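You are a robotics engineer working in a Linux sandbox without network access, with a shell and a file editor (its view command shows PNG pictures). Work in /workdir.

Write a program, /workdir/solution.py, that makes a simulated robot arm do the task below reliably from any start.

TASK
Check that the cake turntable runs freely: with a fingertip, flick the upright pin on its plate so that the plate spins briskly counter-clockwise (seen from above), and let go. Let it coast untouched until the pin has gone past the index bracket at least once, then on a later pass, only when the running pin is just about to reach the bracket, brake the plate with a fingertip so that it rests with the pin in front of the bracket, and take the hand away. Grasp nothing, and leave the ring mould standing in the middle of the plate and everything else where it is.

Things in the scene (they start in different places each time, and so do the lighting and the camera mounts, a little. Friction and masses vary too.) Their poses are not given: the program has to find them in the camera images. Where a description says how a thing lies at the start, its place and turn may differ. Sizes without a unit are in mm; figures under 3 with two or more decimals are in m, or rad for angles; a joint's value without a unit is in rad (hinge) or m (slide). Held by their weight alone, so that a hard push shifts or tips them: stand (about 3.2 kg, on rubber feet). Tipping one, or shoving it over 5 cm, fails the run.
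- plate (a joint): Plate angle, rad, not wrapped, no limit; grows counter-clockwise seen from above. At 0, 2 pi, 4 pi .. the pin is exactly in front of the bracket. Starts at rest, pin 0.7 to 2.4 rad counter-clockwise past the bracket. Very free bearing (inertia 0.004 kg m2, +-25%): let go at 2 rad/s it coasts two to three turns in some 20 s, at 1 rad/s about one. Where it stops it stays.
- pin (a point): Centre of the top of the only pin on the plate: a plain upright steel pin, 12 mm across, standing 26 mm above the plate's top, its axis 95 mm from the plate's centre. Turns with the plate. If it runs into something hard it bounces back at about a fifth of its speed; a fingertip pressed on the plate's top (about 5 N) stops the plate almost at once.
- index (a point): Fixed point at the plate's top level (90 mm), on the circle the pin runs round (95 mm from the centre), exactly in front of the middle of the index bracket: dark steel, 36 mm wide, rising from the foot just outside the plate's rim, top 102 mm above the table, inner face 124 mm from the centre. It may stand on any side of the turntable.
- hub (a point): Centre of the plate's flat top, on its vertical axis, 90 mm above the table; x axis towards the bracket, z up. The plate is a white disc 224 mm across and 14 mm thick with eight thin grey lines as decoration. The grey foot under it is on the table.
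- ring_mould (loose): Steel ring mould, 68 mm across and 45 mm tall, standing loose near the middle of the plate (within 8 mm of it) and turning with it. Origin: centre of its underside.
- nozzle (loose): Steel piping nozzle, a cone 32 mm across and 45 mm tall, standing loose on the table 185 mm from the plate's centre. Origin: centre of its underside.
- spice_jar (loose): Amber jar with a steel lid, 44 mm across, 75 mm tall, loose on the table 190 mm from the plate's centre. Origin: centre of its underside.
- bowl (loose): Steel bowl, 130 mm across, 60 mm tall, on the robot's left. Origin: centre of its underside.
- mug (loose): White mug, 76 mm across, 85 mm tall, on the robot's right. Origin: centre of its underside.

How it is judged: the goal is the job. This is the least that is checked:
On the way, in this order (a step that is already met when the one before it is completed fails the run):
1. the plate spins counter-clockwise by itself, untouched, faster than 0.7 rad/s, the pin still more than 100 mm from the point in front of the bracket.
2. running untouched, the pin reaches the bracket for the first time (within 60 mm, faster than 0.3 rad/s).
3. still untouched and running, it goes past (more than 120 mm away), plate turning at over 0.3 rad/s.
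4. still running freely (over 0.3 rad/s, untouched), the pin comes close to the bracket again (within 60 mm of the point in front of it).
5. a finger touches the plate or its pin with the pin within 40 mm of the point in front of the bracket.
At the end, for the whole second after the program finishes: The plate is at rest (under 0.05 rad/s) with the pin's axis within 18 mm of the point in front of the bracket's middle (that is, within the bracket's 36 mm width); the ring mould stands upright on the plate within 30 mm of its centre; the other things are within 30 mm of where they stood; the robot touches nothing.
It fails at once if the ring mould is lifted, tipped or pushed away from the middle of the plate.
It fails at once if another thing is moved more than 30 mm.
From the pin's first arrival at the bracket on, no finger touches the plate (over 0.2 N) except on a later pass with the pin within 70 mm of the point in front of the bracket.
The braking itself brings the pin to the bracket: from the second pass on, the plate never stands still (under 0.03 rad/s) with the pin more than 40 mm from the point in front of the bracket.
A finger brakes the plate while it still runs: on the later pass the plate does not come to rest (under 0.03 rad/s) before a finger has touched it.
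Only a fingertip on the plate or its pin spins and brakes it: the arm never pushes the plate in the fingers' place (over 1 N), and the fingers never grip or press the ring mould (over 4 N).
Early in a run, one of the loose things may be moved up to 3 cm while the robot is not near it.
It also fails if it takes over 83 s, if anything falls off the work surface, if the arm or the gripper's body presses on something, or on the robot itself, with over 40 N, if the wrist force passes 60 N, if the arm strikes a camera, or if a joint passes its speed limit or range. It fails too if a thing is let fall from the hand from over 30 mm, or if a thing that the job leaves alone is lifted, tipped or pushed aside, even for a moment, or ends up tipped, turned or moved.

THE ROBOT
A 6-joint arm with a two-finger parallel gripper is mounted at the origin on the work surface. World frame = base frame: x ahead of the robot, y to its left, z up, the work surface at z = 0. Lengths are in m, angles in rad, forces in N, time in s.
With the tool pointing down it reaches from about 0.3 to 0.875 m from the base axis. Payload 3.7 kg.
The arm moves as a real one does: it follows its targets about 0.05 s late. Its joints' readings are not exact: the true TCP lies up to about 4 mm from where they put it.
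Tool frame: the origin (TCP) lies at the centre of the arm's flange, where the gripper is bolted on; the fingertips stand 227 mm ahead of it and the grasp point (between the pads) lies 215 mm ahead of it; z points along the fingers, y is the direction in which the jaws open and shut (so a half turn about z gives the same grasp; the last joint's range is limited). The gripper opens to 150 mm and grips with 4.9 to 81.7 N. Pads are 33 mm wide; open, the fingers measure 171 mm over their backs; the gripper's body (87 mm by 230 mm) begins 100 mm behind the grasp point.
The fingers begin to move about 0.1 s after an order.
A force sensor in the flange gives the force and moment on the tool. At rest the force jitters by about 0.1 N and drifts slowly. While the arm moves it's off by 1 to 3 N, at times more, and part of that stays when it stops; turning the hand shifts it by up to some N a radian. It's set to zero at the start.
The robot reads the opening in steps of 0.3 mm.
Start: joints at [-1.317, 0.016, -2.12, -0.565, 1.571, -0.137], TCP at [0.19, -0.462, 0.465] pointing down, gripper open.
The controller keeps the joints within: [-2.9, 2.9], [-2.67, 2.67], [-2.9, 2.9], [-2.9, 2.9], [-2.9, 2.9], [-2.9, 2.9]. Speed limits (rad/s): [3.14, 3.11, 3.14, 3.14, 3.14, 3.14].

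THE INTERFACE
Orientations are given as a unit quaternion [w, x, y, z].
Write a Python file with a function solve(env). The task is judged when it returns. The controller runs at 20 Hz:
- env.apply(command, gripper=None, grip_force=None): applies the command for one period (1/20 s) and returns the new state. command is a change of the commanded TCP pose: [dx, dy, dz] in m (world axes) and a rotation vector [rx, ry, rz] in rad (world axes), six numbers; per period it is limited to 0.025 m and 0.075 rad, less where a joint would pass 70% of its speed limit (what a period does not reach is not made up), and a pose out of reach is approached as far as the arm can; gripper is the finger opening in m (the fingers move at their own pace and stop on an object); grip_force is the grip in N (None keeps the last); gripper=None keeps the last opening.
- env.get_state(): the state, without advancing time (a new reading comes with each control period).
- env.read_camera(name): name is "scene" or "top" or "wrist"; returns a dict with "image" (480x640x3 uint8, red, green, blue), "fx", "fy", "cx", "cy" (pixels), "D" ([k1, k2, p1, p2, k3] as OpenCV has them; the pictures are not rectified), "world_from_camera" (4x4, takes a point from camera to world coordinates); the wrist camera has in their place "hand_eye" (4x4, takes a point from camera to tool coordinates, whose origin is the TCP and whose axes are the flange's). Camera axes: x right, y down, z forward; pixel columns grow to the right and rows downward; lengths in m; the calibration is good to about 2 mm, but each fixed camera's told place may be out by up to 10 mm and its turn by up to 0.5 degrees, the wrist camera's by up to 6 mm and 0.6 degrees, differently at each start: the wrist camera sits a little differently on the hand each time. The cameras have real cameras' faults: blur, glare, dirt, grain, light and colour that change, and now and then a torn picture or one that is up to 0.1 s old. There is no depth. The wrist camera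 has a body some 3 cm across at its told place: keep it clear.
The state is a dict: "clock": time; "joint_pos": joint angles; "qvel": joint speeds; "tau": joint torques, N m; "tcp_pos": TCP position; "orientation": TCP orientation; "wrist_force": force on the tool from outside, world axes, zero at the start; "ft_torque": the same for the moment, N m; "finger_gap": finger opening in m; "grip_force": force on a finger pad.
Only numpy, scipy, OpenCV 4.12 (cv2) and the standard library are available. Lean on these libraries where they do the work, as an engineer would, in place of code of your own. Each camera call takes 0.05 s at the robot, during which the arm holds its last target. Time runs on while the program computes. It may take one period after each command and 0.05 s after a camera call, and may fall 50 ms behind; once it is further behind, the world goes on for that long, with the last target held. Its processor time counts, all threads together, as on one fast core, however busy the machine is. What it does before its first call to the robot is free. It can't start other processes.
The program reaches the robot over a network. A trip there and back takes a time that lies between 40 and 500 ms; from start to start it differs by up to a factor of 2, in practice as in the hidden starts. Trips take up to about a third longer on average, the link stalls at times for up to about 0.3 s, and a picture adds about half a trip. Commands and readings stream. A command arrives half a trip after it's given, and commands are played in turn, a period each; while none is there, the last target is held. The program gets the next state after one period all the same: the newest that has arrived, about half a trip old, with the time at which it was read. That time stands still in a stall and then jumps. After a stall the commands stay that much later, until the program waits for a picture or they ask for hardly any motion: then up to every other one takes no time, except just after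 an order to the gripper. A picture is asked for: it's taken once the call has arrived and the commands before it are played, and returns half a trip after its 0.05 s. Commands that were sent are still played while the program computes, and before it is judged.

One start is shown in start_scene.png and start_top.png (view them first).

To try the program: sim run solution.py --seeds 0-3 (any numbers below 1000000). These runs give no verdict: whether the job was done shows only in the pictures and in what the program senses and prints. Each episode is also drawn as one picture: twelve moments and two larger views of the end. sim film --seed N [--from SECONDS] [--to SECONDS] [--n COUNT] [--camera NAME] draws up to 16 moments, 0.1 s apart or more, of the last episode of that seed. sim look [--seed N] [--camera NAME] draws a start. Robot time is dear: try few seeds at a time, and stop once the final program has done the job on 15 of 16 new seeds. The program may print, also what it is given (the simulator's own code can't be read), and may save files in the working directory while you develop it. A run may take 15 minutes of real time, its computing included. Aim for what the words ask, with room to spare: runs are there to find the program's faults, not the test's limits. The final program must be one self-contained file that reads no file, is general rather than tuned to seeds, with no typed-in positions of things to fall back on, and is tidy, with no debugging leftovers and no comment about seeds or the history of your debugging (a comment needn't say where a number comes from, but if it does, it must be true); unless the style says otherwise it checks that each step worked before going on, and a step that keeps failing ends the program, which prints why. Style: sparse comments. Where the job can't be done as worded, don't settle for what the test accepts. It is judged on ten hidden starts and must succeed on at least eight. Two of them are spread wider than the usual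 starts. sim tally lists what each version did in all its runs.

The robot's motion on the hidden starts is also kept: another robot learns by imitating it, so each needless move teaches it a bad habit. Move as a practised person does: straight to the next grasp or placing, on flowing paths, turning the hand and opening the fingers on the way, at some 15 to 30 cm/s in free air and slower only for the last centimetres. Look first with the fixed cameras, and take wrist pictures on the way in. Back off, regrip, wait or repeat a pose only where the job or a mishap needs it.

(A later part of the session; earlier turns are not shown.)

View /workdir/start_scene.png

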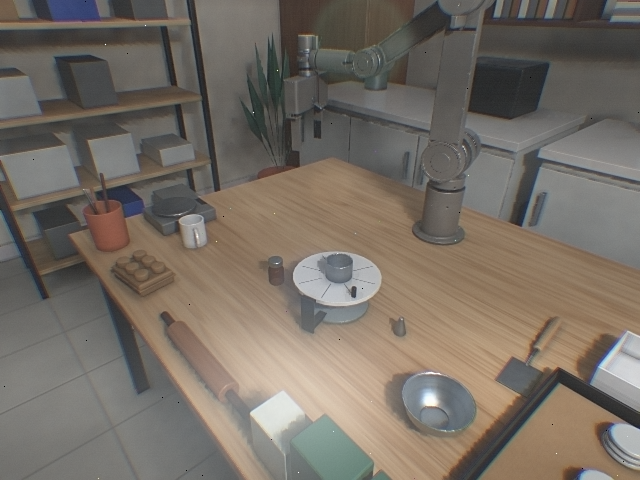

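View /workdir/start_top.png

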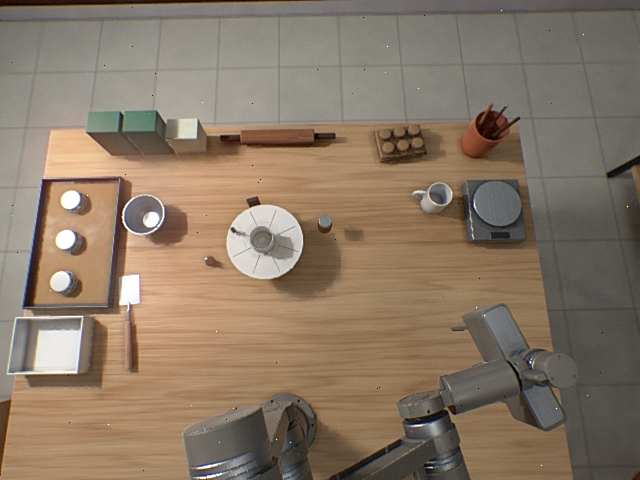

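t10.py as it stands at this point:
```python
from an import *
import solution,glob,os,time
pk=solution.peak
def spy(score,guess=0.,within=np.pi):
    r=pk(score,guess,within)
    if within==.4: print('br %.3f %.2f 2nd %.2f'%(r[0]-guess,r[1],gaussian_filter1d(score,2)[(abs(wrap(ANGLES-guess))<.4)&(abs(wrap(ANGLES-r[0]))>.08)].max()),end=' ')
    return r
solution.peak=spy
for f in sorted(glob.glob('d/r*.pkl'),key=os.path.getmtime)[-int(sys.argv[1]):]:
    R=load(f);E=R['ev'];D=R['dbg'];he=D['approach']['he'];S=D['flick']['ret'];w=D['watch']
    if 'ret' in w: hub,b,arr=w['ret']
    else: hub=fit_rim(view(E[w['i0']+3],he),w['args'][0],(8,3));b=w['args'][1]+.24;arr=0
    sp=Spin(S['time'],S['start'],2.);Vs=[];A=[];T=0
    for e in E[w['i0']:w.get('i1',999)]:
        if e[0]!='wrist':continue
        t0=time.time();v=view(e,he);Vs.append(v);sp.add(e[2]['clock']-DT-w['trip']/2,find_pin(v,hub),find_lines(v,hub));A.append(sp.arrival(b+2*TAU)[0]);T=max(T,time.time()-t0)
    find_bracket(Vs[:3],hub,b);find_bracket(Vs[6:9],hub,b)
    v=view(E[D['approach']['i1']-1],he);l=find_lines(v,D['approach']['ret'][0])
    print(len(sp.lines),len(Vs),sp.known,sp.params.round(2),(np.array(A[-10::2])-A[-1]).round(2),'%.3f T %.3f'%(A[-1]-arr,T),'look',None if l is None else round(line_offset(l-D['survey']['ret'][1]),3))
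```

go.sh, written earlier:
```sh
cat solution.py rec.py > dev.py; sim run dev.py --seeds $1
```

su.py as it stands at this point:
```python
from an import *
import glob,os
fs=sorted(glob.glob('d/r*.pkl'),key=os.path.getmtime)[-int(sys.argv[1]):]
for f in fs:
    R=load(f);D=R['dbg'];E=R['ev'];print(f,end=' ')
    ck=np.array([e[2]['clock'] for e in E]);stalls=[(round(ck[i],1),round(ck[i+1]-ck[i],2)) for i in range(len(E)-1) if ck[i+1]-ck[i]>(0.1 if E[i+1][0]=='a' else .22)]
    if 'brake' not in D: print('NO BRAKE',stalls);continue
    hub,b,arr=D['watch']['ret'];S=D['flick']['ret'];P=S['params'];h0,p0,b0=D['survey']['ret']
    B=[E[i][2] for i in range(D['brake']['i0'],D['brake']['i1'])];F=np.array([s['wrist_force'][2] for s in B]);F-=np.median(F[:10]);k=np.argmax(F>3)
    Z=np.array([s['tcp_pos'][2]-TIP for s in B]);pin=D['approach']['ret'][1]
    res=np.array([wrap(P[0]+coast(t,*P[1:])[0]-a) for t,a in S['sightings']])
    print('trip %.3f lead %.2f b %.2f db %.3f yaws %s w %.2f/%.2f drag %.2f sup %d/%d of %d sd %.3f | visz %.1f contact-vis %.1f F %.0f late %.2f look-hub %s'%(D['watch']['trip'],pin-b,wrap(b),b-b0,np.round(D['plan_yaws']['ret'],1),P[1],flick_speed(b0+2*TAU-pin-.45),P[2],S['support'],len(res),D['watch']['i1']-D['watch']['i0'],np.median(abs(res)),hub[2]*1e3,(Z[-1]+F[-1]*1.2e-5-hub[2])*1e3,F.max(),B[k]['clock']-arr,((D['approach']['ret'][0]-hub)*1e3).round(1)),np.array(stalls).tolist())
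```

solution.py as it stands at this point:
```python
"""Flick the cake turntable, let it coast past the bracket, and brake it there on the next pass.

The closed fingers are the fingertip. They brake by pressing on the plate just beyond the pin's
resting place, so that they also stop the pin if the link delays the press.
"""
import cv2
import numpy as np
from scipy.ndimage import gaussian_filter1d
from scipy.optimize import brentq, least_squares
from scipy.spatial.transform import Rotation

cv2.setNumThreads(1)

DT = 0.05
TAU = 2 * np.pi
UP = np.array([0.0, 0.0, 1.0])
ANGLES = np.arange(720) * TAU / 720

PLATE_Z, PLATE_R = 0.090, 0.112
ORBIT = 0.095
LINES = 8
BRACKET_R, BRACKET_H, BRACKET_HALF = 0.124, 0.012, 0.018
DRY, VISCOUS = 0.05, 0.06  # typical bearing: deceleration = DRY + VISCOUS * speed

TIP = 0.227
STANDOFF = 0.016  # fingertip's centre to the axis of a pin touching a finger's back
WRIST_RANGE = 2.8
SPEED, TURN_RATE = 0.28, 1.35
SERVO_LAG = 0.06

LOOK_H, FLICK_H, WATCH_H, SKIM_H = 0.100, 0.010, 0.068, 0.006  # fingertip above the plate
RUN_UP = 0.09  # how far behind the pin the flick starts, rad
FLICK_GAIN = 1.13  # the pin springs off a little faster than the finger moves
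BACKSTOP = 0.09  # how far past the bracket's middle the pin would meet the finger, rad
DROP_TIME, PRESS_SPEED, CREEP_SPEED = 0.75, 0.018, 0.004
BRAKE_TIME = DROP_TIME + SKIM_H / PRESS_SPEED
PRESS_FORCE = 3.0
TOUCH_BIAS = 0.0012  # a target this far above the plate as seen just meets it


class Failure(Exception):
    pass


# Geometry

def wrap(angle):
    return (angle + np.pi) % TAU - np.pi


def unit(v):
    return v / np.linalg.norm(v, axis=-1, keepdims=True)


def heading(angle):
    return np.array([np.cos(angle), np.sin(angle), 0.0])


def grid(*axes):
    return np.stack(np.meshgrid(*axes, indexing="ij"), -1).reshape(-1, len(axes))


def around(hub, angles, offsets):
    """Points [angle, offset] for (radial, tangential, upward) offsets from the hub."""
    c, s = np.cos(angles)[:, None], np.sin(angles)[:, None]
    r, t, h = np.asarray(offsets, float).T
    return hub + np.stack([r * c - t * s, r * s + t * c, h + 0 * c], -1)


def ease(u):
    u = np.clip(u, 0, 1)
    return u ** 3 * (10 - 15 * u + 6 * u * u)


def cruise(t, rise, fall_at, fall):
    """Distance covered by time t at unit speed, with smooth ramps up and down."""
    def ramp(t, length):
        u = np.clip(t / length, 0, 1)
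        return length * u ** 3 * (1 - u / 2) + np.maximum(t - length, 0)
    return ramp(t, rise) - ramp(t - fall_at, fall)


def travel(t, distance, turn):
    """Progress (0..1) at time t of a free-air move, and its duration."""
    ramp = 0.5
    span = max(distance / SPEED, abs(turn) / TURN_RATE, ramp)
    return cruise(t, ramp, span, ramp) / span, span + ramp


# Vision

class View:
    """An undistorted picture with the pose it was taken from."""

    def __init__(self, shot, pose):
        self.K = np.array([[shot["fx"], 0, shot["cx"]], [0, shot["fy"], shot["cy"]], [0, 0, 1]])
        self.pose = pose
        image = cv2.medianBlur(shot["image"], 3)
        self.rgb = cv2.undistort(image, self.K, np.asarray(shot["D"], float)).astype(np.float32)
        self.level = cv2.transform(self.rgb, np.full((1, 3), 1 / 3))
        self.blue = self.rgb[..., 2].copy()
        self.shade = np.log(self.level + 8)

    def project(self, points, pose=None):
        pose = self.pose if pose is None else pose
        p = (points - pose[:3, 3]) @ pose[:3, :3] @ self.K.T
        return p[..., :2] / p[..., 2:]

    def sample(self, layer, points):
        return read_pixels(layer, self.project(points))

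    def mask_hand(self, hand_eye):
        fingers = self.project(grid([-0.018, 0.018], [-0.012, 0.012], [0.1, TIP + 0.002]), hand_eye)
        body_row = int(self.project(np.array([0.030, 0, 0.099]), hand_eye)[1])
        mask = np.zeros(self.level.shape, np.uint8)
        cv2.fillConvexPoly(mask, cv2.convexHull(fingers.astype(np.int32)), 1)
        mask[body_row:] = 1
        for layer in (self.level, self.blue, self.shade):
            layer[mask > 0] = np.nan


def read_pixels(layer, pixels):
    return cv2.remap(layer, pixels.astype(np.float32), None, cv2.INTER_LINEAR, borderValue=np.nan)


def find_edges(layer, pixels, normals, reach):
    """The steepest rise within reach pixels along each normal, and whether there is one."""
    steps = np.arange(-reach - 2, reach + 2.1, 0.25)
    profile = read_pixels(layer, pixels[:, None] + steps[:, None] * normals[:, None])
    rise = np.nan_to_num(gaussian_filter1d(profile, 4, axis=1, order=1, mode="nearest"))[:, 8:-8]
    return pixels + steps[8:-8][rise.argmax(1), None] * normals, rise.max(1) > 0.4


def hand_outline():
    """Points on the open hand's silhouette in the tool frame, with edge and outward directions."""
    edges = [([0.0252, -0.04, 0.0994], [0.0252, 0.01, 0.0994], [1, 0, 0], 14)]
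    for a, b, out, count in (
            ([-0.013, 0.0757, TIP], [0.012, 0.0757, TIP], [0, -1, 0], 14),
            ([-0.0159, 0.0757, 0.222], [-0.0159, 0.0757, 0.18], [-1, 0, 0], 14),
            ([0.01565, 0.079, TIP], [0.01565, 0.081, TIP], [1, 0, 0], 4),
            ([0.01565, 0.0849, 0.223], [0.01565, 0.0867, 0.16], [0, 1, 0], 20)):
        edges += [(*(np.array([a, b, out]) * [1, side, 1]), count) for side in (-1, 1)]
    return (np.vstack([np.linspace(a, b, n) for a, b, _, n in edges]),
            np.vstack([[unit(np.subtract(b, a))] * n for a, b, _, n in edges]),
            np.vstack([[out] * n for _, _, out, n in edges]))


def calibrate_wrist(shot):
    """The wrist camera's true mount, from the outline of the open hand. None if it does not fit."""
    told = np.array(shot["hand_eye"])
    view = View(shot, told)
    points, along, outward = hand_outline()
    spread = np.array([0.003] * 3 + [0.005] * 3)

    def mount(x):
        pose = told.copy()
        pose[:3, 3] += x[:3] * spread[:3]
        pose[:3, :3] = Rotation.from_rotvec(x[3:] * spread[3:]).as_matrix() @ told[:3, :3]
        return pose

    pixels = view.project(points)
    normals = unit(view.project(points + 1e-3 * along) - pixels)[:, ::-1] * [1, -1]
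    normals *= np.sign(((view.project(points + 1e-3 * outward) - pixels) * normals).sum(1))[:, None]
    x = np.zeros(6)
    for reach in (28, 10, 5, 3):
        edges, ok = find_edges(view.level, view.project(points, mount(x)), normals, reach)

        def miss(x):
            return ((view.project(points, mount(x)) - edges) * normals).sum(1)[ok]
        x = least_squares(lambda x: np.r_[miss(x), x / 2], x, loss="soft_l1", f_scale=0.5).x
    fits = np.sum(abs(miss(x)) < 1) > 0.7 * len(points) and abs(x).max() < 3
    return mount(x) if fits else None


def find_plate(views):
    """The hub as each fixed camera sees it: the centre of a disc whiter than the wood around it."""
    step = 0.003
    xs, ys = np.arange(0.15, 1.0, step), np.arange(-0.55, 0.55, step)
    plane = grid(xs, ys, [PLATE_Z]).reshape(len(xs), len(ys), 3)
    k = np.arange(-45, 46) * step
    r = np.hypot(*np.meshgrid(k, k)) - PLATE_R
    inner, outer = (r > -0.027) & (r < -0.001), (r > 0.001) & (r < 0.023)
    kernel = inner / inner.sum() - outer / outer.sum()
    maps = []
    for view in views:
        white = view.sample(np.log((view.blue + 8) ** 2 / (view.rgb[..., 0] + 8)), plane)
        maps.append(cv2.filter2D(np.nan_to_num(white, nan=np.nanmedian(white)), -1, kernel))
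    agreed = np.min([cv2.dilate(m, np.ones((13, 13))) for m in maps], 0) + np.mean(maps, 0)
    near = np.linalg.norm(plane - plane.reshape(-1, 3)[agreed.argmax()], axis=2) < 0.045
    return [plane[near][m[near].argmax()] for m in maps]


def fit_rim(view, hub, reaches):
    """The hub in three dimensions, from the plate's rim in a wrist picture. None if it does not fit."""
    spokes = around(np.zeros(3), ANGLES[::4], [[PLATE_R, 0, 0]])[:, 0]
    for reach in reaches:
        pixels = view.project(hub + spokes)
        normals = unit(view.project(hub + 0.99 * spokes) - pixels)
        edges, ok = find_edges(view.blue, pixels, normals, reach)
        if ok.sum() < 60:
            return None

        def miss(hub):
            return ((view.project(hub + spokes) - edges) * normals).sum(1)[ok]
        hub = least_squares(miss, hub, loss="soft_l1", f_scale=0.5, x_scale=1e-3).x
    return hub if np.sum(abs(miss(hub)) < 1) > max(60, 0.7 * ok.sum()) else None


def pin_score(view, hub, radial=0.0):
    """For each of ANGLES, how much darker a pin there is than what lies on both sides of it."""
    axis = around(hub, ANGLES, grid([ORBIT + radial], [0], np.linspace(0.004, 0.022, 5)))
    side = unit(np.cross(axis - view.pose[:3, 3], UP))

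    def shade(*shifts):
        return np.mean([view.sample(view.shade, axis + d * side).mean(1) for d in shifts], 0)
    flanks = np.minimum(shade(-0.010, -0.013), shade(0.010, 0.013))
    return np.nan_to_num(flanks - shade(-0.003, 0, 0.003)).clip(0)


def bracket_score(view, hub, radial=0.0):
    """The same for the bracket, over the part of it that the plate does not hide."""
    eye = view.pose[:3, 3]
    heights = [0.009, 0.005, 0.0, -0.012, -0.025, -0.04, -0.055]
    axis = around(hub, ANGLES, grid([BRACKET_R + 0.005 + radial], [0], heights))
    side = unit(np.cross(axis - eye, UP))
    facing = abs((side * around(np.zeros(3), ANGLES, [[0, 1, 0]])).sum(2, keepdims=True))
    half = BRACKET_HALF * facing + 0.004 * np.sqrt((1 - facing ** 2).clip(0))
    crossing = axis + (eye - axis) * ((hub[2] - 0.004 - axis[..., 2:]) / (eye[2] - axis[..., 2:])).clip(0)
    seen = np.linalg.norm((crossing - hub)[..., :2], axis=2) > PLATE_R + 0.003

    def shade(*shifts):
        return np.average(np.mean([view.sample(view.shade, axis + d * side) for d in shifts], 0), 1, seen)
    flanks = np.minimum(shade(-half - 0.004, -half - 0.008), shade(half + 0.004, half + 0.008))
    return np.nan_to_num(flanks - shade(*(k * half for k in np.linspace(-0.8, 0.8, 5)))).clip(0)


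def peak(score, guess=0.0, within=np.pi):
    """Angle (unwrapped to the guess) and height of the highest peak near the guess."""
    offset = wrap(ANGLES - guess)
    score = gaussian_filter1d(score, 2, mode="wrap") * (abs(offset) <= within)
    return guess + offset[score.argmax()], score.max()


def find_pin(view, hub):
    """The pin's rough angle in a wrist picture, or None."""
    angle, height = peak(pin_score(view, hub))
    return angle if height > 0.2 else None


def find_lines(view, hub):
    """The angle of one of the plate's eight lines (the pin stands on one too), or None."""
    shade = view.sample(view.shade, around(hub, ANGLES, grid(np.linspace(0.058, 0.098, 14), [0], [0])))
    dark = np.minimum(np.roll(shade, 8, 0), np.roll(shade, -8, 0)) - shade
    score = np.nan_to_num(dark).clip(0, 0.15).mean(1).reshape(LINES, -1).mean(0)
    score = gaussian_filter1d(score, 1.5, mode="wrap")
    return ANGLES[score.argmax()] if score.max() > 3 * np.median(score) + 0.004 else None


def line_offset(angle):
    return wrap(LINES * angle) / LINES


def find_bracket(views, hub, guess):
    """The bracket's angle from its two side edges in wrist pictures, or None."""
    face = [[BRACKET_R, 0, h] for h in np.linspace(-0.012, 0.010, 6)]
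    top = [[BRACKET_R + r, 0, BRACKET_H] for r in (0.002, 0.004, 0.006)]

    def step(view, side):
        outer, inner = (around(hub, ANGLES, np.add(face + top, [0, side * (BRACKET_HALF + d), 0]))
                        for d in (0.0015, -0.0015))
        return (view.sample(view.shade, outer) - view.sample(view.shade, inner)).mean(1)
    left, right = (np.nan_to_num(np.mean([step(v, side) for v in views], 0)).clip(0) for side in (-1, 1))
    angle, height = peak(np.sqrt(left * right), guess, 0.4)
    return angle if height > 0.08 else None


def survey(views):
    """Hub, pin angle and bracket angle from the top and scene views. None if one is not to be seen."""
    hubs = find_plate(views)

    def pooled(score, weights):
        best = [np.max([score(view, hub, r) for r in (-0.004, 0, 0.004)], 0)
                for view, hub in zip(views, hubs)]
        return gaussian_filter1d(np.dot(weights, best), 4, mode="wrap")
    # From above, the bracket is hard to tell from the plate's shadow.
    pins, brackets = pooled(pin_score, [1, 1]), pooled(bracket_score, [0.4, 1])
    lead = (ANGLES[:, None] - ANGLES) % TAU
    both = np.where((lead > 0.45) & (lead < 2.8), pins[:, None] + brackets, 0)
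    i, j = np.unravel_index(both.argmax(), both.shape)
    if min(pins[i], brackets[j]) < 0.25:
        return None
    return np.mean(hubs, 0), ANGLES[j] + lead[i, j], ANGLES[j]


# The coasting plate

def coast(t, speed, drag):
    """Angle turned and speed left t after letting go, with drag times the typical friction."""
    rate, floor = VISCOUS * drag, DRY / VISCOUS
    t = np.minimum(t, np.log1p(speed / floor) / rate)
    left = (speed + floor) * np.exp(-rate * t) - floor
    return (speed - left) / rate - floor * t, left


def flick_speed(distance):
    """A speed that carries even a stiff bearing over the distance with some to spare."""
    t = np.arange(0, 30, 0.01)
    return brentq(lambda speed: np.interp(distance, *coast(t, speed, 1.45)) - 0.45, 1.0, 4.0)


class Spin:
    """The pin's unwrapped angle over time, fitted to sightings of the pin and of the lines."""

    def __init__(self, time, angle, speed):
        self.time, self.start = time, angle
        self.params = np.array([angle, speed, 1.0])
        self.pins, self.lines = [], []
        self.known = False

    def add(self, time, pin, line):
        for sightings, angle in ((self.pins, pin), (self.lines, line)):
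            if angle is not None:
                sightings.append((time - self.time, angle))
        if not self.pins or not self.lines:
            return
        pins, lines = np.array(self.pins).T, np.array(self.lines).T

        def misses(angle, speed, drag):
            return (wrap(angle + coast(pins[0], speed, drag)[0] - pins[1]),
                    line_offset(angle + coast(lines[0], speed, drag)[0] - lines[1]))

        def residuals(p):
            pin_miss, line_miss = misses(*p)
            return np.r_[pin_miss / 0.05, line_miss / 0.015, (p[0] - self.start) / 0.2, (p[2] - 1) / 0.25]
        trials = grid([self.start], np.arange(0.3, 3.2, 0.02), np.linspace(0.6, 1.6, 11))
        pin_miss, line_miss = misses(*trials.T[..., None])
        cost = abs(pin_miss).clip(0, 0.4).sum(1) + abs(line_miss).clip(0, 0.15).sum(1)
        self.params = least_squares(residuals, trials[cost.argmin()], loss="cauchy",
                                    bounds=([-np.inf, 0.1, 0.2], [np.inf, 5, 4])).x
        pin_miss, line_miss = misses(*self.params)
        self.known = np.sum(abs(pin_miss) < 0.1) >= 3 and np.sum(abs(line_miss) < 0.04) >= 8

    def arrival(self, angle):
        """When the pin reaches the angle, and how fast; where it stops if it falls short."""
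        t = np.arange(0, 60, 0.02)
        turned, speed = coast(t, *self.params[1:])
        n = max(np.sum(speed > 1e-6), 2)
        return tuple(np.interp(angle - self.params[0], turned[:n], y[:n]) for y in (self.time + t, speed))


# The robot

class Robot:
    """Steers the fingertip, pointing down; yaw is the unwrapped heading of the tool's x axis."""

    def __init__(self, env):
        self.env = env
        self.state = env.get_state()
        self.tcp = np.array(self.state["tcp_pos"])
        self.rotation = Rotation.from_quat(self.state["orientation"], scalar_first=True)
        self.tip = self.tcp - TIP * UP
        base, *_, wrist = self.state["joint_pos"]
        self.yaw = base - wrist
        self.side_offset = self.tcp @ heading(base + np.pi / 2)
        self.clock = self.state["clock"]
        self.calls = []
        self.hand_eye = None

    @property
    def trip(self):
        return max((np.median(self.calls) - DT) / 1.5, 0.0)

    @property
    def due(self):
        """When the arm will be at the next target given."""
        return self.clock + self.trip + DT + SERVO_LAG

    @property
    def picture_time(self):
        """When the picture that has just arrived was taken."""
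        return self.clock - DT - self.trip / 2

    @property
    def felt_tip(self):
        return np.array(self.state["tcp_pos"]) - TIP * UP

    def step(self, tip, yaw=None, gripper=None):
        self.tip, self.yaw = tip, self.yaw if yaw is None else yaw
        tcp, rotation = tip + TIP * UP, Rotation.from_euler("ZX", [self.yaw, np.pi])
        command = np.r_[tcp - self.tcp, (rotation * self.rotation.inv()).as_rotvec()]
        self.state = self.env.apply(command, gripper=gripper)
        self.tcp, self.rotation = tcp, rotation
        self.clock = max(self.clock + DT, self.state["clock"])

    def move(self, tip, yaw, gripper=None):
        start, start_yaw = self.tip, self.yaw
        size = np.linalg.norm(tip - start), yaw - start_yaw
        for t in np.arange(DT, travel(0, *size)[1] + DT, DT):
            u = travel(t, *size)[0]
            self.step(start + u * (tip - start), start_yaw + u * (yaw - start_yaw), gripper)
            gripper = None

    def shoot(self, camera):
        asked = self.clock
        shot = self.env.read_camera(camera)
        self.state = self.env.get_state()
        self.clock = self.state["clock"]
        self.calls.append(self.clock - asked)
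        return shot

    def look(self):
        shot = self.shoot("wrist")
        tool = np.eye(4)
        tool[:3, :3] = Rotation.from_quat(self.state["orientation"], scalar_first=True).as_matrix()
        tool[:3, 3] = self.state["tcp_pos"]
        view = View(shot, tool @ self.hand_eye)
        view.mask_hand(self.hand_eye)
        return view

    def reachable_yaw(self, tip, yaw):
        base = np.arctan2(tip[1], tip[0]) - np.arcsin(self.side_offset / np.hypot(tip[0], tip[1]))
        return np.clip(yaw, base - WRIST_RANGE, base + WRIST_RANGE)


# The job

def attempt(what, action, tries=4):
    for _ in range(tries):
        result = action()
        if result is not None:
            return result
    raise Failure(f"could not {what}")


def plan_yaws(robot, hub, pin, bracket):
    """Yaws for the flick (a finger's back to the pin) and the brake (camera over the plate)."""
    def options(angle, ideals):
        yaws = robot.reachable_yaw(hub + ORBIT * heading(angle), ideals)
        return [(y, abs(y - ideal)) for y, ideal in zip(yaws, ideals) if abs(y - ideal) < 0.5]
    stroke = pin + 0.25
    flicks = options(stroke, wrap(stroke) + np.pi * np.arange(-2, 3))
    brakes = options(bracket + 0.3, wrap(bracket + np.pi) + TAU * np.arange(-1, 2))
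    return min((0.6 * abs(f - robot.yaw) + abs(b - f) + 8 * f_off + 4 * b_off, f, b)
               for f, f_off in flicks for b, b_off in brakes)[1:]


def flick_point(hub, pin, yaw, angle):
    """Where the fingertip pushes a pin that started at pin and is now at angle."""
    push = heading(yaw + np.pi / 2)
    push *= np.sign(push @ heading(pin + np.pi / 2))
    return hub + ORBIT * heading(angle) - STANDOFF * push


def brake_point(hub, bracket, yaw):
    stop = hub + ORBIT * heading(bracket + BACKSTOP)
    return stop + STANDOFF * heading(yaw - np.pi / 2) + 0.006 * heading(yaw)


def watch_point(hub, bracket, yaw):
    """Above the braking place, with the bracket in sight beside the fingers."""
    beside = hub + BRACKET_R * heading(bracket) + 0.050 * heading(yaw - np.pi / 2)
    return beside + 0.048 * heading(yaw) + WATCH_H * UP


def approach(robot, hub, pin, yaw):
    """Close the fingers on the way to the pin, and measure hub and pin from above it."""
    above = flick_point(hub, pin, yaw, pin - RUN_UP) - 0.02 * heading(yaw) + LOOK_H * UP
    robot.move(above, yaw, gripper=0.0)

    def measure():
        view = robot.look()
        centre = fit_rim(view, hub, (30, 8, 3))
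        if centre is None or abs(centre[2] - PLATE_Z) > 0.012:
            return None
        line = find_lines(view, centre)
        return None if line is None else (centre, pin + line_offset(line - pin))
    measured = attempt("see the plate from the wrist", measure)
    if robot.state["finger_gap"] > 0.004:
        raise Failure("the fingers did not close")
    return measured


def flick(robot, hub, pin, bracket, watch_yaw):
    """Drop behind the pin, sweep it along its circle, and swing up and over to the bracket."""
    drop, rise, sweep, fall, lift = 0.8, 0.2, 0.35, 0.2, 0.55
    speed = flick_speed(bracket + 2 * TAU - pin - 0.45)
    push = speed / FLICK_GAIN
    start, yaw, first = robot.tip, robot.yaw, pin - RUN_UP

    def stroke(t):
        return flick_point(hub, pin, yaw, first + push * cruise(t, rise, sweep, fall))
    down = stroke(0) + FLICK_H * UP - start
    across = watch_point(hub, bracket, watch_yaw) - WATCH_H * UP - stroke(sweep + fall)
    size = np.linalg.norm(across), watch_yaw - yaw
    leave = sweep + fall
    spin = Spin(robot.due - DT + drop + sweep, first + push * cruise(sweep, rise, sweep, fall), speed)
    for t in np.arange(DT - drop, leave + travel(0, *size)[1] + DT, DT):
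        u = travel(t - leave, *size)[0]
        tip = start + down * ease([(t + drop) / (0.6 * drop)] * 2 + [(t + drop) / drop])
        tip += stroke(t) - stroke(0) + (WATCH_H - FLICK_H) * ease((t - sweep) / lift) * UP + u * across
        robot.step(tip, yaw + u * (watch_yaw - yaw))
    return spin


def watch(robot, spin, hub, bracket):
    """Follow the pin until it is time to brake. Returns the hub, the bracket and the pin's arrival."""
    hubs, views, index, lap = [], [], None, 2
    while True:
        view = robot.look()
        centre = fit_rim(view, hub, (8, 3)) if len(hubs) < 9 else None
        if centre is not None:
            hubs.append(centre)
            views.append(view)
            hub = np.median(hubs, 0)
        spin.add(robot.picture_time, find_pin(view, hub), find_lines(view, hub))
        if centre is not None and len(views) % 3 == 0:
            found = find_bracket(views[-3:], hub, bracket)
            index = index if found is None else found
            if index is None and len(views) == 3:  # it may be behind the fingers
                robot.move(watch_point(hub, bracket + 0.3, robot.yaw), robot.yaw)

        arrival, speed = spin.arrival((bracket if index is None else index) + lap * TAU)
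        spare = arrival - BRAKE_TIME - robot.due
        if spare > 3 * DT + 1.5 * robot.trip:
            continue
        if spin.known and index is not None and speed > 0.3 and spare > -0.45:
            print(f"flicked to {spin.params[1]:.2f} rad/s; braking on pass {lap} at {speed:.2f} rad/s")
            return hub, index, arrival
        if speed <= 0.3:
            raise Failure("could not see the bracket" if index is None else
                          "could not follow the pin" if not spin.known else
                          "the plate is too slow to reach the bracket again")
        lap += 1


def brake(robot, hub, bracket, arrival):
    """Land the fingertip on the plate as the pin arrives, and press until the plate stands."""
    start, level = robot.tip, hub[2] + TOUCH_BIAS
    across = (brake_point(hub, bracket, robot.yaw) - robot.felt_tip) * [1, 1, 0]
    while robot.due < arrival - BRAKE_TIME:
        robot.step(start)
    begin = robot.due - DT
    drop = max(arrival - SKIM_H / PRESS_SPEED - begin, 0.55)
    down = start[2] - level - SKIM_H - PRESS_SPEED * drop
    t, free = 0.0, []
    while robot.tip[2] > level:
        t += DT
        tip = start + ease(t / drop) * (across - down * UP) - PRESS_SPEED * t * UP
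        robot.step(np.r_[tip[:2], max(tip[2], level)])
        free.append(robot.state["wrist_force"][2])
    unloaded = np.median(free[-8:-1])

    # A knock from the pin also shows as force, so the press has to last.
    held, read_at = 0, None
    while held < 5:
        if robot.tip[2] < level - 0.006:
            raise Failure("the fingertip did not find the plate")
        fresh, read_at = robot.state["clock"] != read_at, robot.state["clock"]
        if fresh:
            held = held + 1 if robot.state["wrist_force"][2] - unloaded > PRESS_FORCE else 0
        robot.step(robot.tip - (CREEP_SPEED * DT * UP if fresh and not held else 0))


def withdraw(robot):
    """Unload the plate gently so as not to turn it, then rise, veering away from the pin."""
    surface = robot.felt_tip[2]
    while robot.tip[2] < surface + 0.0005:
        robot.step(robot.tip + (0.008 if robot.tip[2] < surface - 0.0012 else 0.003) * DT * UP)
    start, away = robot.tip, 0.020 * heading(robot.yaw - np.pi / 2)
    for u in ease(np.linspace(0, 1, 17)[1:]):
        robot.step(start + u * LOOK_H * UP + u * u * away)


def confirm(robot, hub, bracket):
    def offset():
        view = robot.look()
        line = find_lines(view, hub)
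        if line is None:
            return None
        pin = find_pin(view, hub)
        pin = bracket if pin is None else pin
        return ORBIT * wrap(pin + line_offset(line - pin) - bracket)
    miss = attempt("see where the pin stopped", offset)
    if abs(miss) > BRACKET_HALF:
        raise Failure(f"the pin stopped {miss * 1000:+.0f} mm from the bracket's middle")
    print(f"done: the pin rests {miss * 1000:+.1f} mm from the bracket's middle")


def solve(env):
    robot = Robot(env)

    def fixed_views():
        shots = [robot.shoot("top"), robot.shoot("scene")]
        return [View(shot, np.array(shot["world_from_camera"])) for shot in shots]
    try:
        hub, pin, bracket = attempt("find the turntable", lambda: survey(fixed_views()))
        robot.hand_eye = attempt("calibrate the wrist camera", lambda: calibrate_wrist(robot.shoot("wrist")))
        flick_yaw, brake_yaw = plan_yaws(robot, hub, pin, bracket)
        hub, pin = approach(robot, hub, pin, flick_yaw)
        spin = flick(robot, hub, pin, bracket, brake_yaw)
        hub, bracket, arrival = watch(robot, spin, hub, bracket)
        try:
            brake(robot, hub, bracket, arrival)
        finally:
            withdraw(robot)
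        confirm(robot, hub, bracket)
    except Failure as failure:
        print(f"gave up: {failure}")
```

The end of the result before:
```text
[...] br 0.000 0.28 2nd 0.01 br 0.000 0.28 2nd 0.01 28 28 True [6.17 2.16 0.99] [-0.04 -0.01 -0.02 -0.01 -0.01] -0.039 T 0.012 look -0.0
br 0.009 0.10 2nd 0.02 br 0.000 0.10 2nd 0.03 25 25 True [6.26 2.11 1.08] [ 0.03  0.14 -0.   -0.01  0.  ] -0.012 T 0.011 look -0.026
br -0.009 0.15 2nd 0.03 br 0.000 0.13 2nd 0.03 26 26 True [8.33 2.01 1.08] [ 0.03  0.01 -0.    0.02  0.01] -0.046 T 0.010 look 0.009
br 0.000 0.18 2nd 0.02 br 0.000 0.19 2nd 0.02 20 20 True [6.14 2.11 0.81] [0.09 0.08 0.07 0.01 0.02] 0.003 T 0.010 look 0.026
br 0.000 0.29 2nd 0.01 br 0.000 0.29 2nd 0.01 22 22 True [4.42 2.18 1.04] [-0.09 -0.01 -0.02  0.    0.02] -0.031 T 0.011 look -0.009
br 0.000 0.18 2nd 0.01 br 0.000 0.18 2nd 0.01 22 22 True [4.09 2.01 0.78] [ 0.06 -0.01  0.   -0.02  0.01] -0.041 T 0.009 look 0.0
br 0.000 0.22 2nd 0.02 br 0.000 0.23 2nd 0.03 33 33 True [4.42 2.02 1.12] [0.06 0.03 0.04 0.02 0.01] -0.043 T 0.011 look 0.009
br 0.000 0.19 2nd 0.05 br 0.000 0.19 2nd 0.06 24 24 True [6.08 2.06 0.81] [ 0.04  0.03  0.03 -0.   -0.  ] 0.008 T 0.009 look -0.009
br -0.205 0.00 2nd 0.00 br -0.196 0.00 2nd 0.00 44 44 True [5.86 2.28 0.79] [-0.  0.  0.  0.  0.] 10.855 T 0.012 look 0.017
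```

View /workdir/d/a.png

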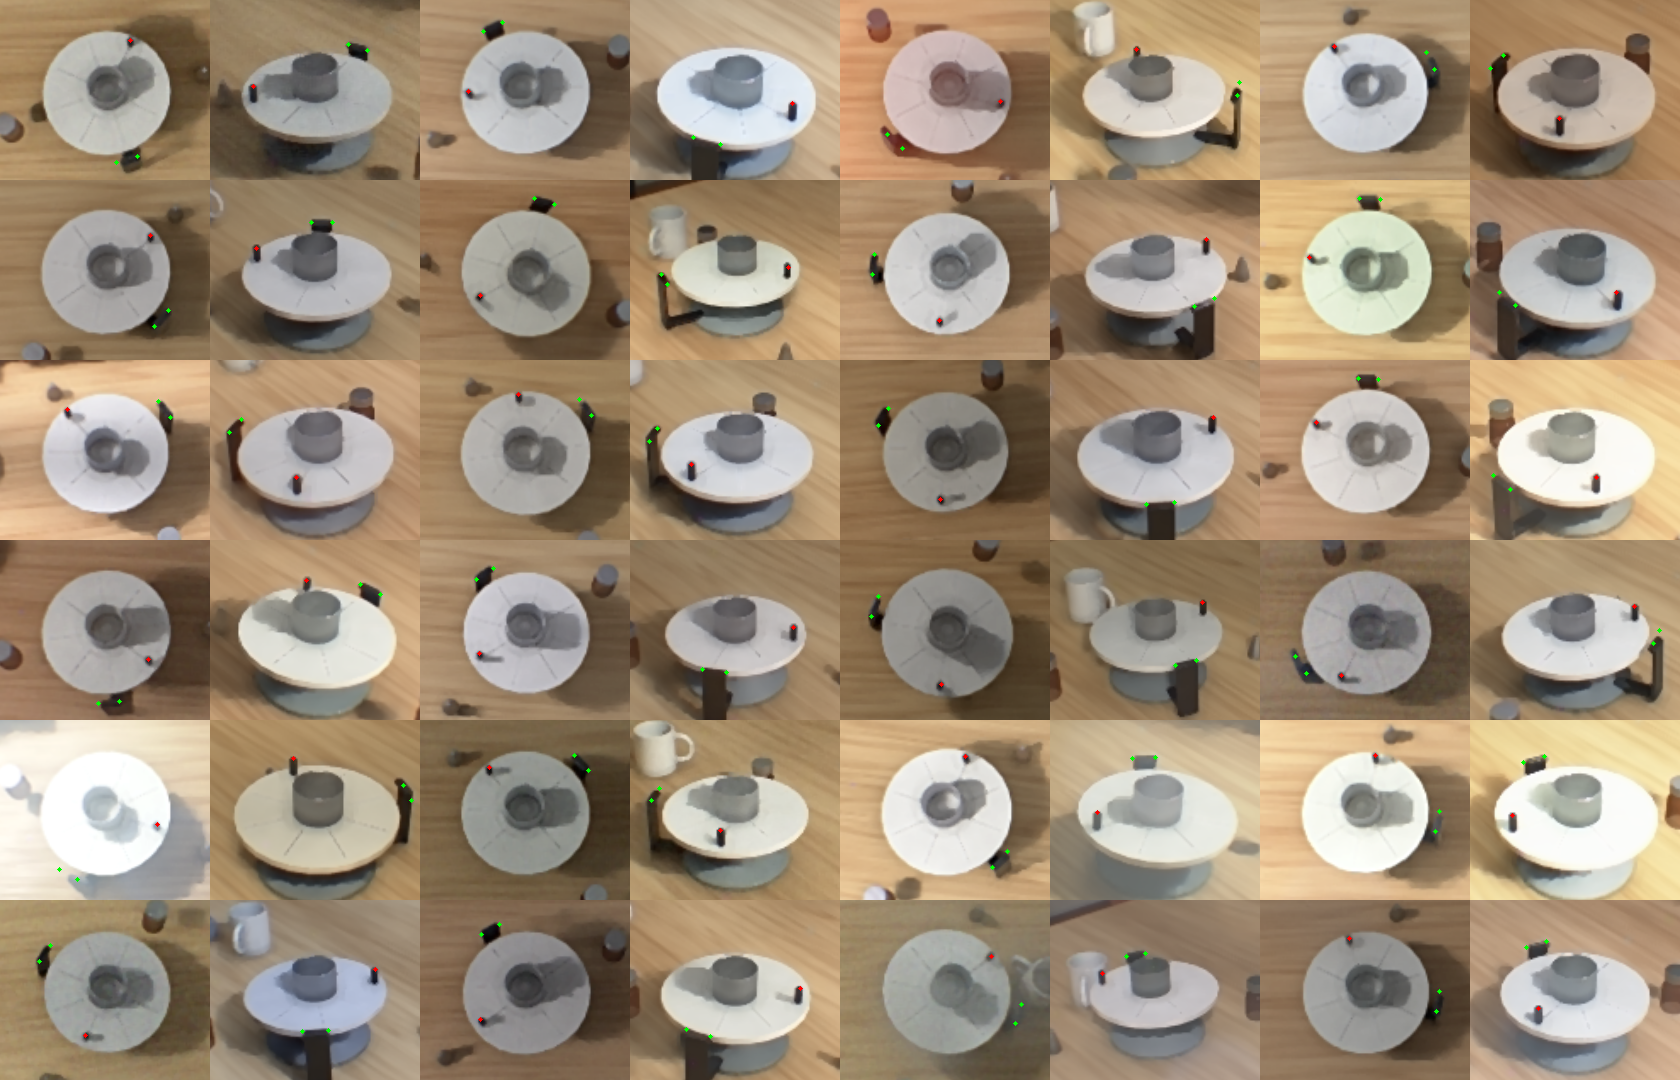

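```bash
cd /workdir; python3 - <<'E'
s=open('solution.py').read()
s=s.replace('''    angle, height = peak(np.sqrt(left * right), guess, 0.4)
    return angle if height > 0.08 else None''','''    score = np.sqrt(left * right)
    angle, height = peak(score, guess, 0.4)
    rival = peak(score * (abs(wrap(ANGLES - angle)) > 0.08), guess, 0.4)[1]
    return angle if height > max(0.04, 1.5 * rival) else None''')
s=s.replace("brackets[j]) < 0.25","brackets[j]) < 0.15")
s=s.replace('''        line = find_lines(view, hub)
        if line is None:
            return None
        pin = find_pin(view, hub)
        pin = bracket if pin is None else pin
''','''        pin, line = find_pin(view, hub), find_lines(view, hub)
        if pin is None or line is None:
            return None
''')
open('solution.py','w').write(s)
s=open('su.py').read()
s=s.replace("for t,a in S['sightings']","for t,a in S['pins']").replace("S['support']","len(S['lines'])")
open('su.py','w').write(s)
E
for s in 12 105 107 108 115 122; do bash go.sh $s | grep -v -e drawn -e printed -e '1 run'; done; python3 su.py 6; python3 t10.py 6
```

```text
seed 12: ran (14.66 s, 0.07 s of it while the program computed)
  peaks (forces smoothed over 0.04 s; joint_speed as a share of its limit): {'wrist_N': 5.76, 'joint_speed': 0.45}
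    flicked to 2.04 rad/s; braking on pass 2 at 1.32 rad/s
    done: the pin rests -6.6 mm from the bracket's middle
    d/r92168203.pkl
seed 105: ran (15.11 s, 0.07 s of it while the program computed)
  peaks (forces smoothed over 0.04 s; joint_speed as a share of its limit): {'wrist_N': 19.92, 'joint_speed': 0.39}
    flicked to 2.08 rad/s; braking on pass 2 at 1.24 rad/s
    done: the pin rests +4.1 mm from the bracket's middle
    d/r92168367.pkl
seed 107: ran (14.65 s, 0.07 s of it while the program computed)
  peaks (forces smoothed over 0.04 s; joint_speed as a share of its limit): {'wrist_N': 8.56, 'joint_speed': 0.54}
    flicked to 1.97 rad/s; braking on pass 2 at 1.17 rad/s
    done: the pin rests +5.0 mm from the bracket's middle
    d/r92168529.pkl
seed 108: ran (14.1 s, 0.07 s of it while the program computed)
  peaks (forces smoothed over 0.04 s; joint_speed as a share of its limit): {'wrist_N': 8.35, 'joint_speed': 0.46}
    flicked to 2.18 rad/s; braking on pass 2 at 1.34 rad/s
    done: the pin rests -0.8 mm from the bracket's middle
    d/r92168686.pkl
seed 115: ran (15.22 s, 0.07 s of it while the program computed)
  peaks (forces smoothed over 0.04 s; joint_speed as a share of its limit): {'wrist_N': 9.15, 'joint_speed': 0.47}
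    flicked to 2.08 rad/s; braking on pass 2 at 1.05 rad/s
    done: the pin rests +6.6 mm from the bracket's middle
    d/r92168859.pkl
seed 122: ran (14.06 s, 0.07 s of it while the program computed)
  peaks (forces smoothed over 0.04 s; joint_speed as a share of its limit): {'wrist_N': 5.98, 'joint_speed': 0.56}
    flicked to 2.08 rad/s; braking on pass 2 at 1.23 rad/s
    done: the pin rests -2.5 mm from the bracket's middle
    d/r92169008.pkl
d/r92168203.pkl trip 0.081 lead 1.29 b -1.99 db 0.017 yaws [-0.5  1.1] w 2.04/2.07 drag 0.74 sup 25/16 of 25 sd 0.011 | visz 90.2 contact-vis 2.3 F 6 late 0.04 look-hub [-0.1  2.   0.2] [[2.7, 0.21], [3.5, 0.27], [12.9, 0.12]]
d/r92168367.pkl trip 0.061 lead 1.38 b 0.03 db 0.044 yaws [-1.5 -2.8] w 2.08/2.06 drag 0.86 sup 31/24 of 31 sd 0.012 | visz 89.8 contact-vis 2.6 F 15 late 0.24 look-hub [-1.6  0.9 -0.7] [[2.8, 0.12], [10.4, 0.1], [11.1, 0.26]]
d/r92168529.pkl trip 0.050 lead 1.54 b 1.46 db -0.026 yaws [-3.  -1.7] w 1.97/2.05 drag 0.80 sup 32/21 of 32 sd 0.008 | visz 90.4 contact-vis 1.8 F 9 late 0.05 look-hub [ 0.9 -1.4  0.2] [[3.1, 0.22], [5.8, 0.3]]
d/r92168686.pkl trip 0.044 lead 1.11 b -0.93 db -0.044 yaws [0.4 2.3] w 2.18/2.10 drag 0.86 sup 26/18 of 26 sd 0.005 | visz 89.8 contact-vis 2.8 F 9 late 0.03 look-hub [-2.1  0.8 -0.2] [[9.6, 0.15]]
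d/r92168859.pkl trip 0.069 lead 0.69 b 2.00 db -0.105 yaws [-0.2 -1. ] w 2.08/2.16 drag 0.97 sup 40/28 of 40 sd 0.009 | visz 90.8 contact-vis 1.4 F 8 late 0.25 look-hub [-0.8 -1.   0.1] [[0.5, 0.15], [2.9, 0.23]]
d/r92169008.pkl trip 0.067 lead 2.09 b -1.80 db -0.035 yaws [0.5 1.4] w 2.08/1.98 drag 0.91 sup 25/17 of 25 sd 0.012 | visz 89.8 contact-vis 2.4 F 7 late 0.03 look-hub [-1.6  1.3  0.1] [[3.5, 0.16], [5.8, 0.26]]
br 0.000 0.10 2nd 0.05 br 0.122 0.05 2nd 0.00 br 0.000 0.10 2nd 0.05 br 0.122 0.05 2nd 0.00 25 25 True [6.08 2.04 0.74] [ 0.01 -0.03 -0.01 -0.01 -0.  ] -0.013 T 0.014 look 0.017
br 0.000 0.31 2nd 0.01 br 0.096 0.01 2nd 0.01 br 0.000 0.31 2nd 0.02 br 0.096 0.01 2nd 0.00 31 31 True [8.18 2.08 0.86] [ 0.03  0.05  0.   -0.01 -0.  ] -0.008 T 0.012 look -0.0
br 0.009 0.31 2nd 0.02 br 0.122 0.02 2nd 0.02 br 0.000 0.33 2nd 0.02 br 0.122 0.02 2nd 0.02 32 32 True [3.05 1.97 0.8 ] [ 0.03  0.02  0.02  0.01 -0.  ] -0.000 T 0.013 look -0.017
br 0.000 0.21 2nd 0.04 br 0.122 0.04 2nd 0.01 br 0.000 0.21 2nd 0.04 br 0.122 0.04 2nd 0.01 26 26 True [6.93 2.18 0.86] [-0.02  0.01  0.01  0.   -0.  ] 0.000 T 0.010 look -0.009
br 0.000 0.24 2nd 0.02 br 0.175 0.02 2nd 0.01 br 0.000 0.24 2nd 0.02 br 0.175 0.02 2nd 0.01 40 40 True [3.19 2.08 0.97] [ 0.    0.    0.01  0.   -0.  ] -0.014 T 0.013 look -0.009
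br 0.000 0.09 2nd 0.03 br -0.218 0.03 2nd 0.02 br 0.000 0.08 2nd 0.03 br -0.218 0.03 2nd 0.02 25 25 True [6.79 2.07 0.9 ] [0.03 0.01 0.02 0.   0.01] -0.010 T 0.011 look 0.009
```

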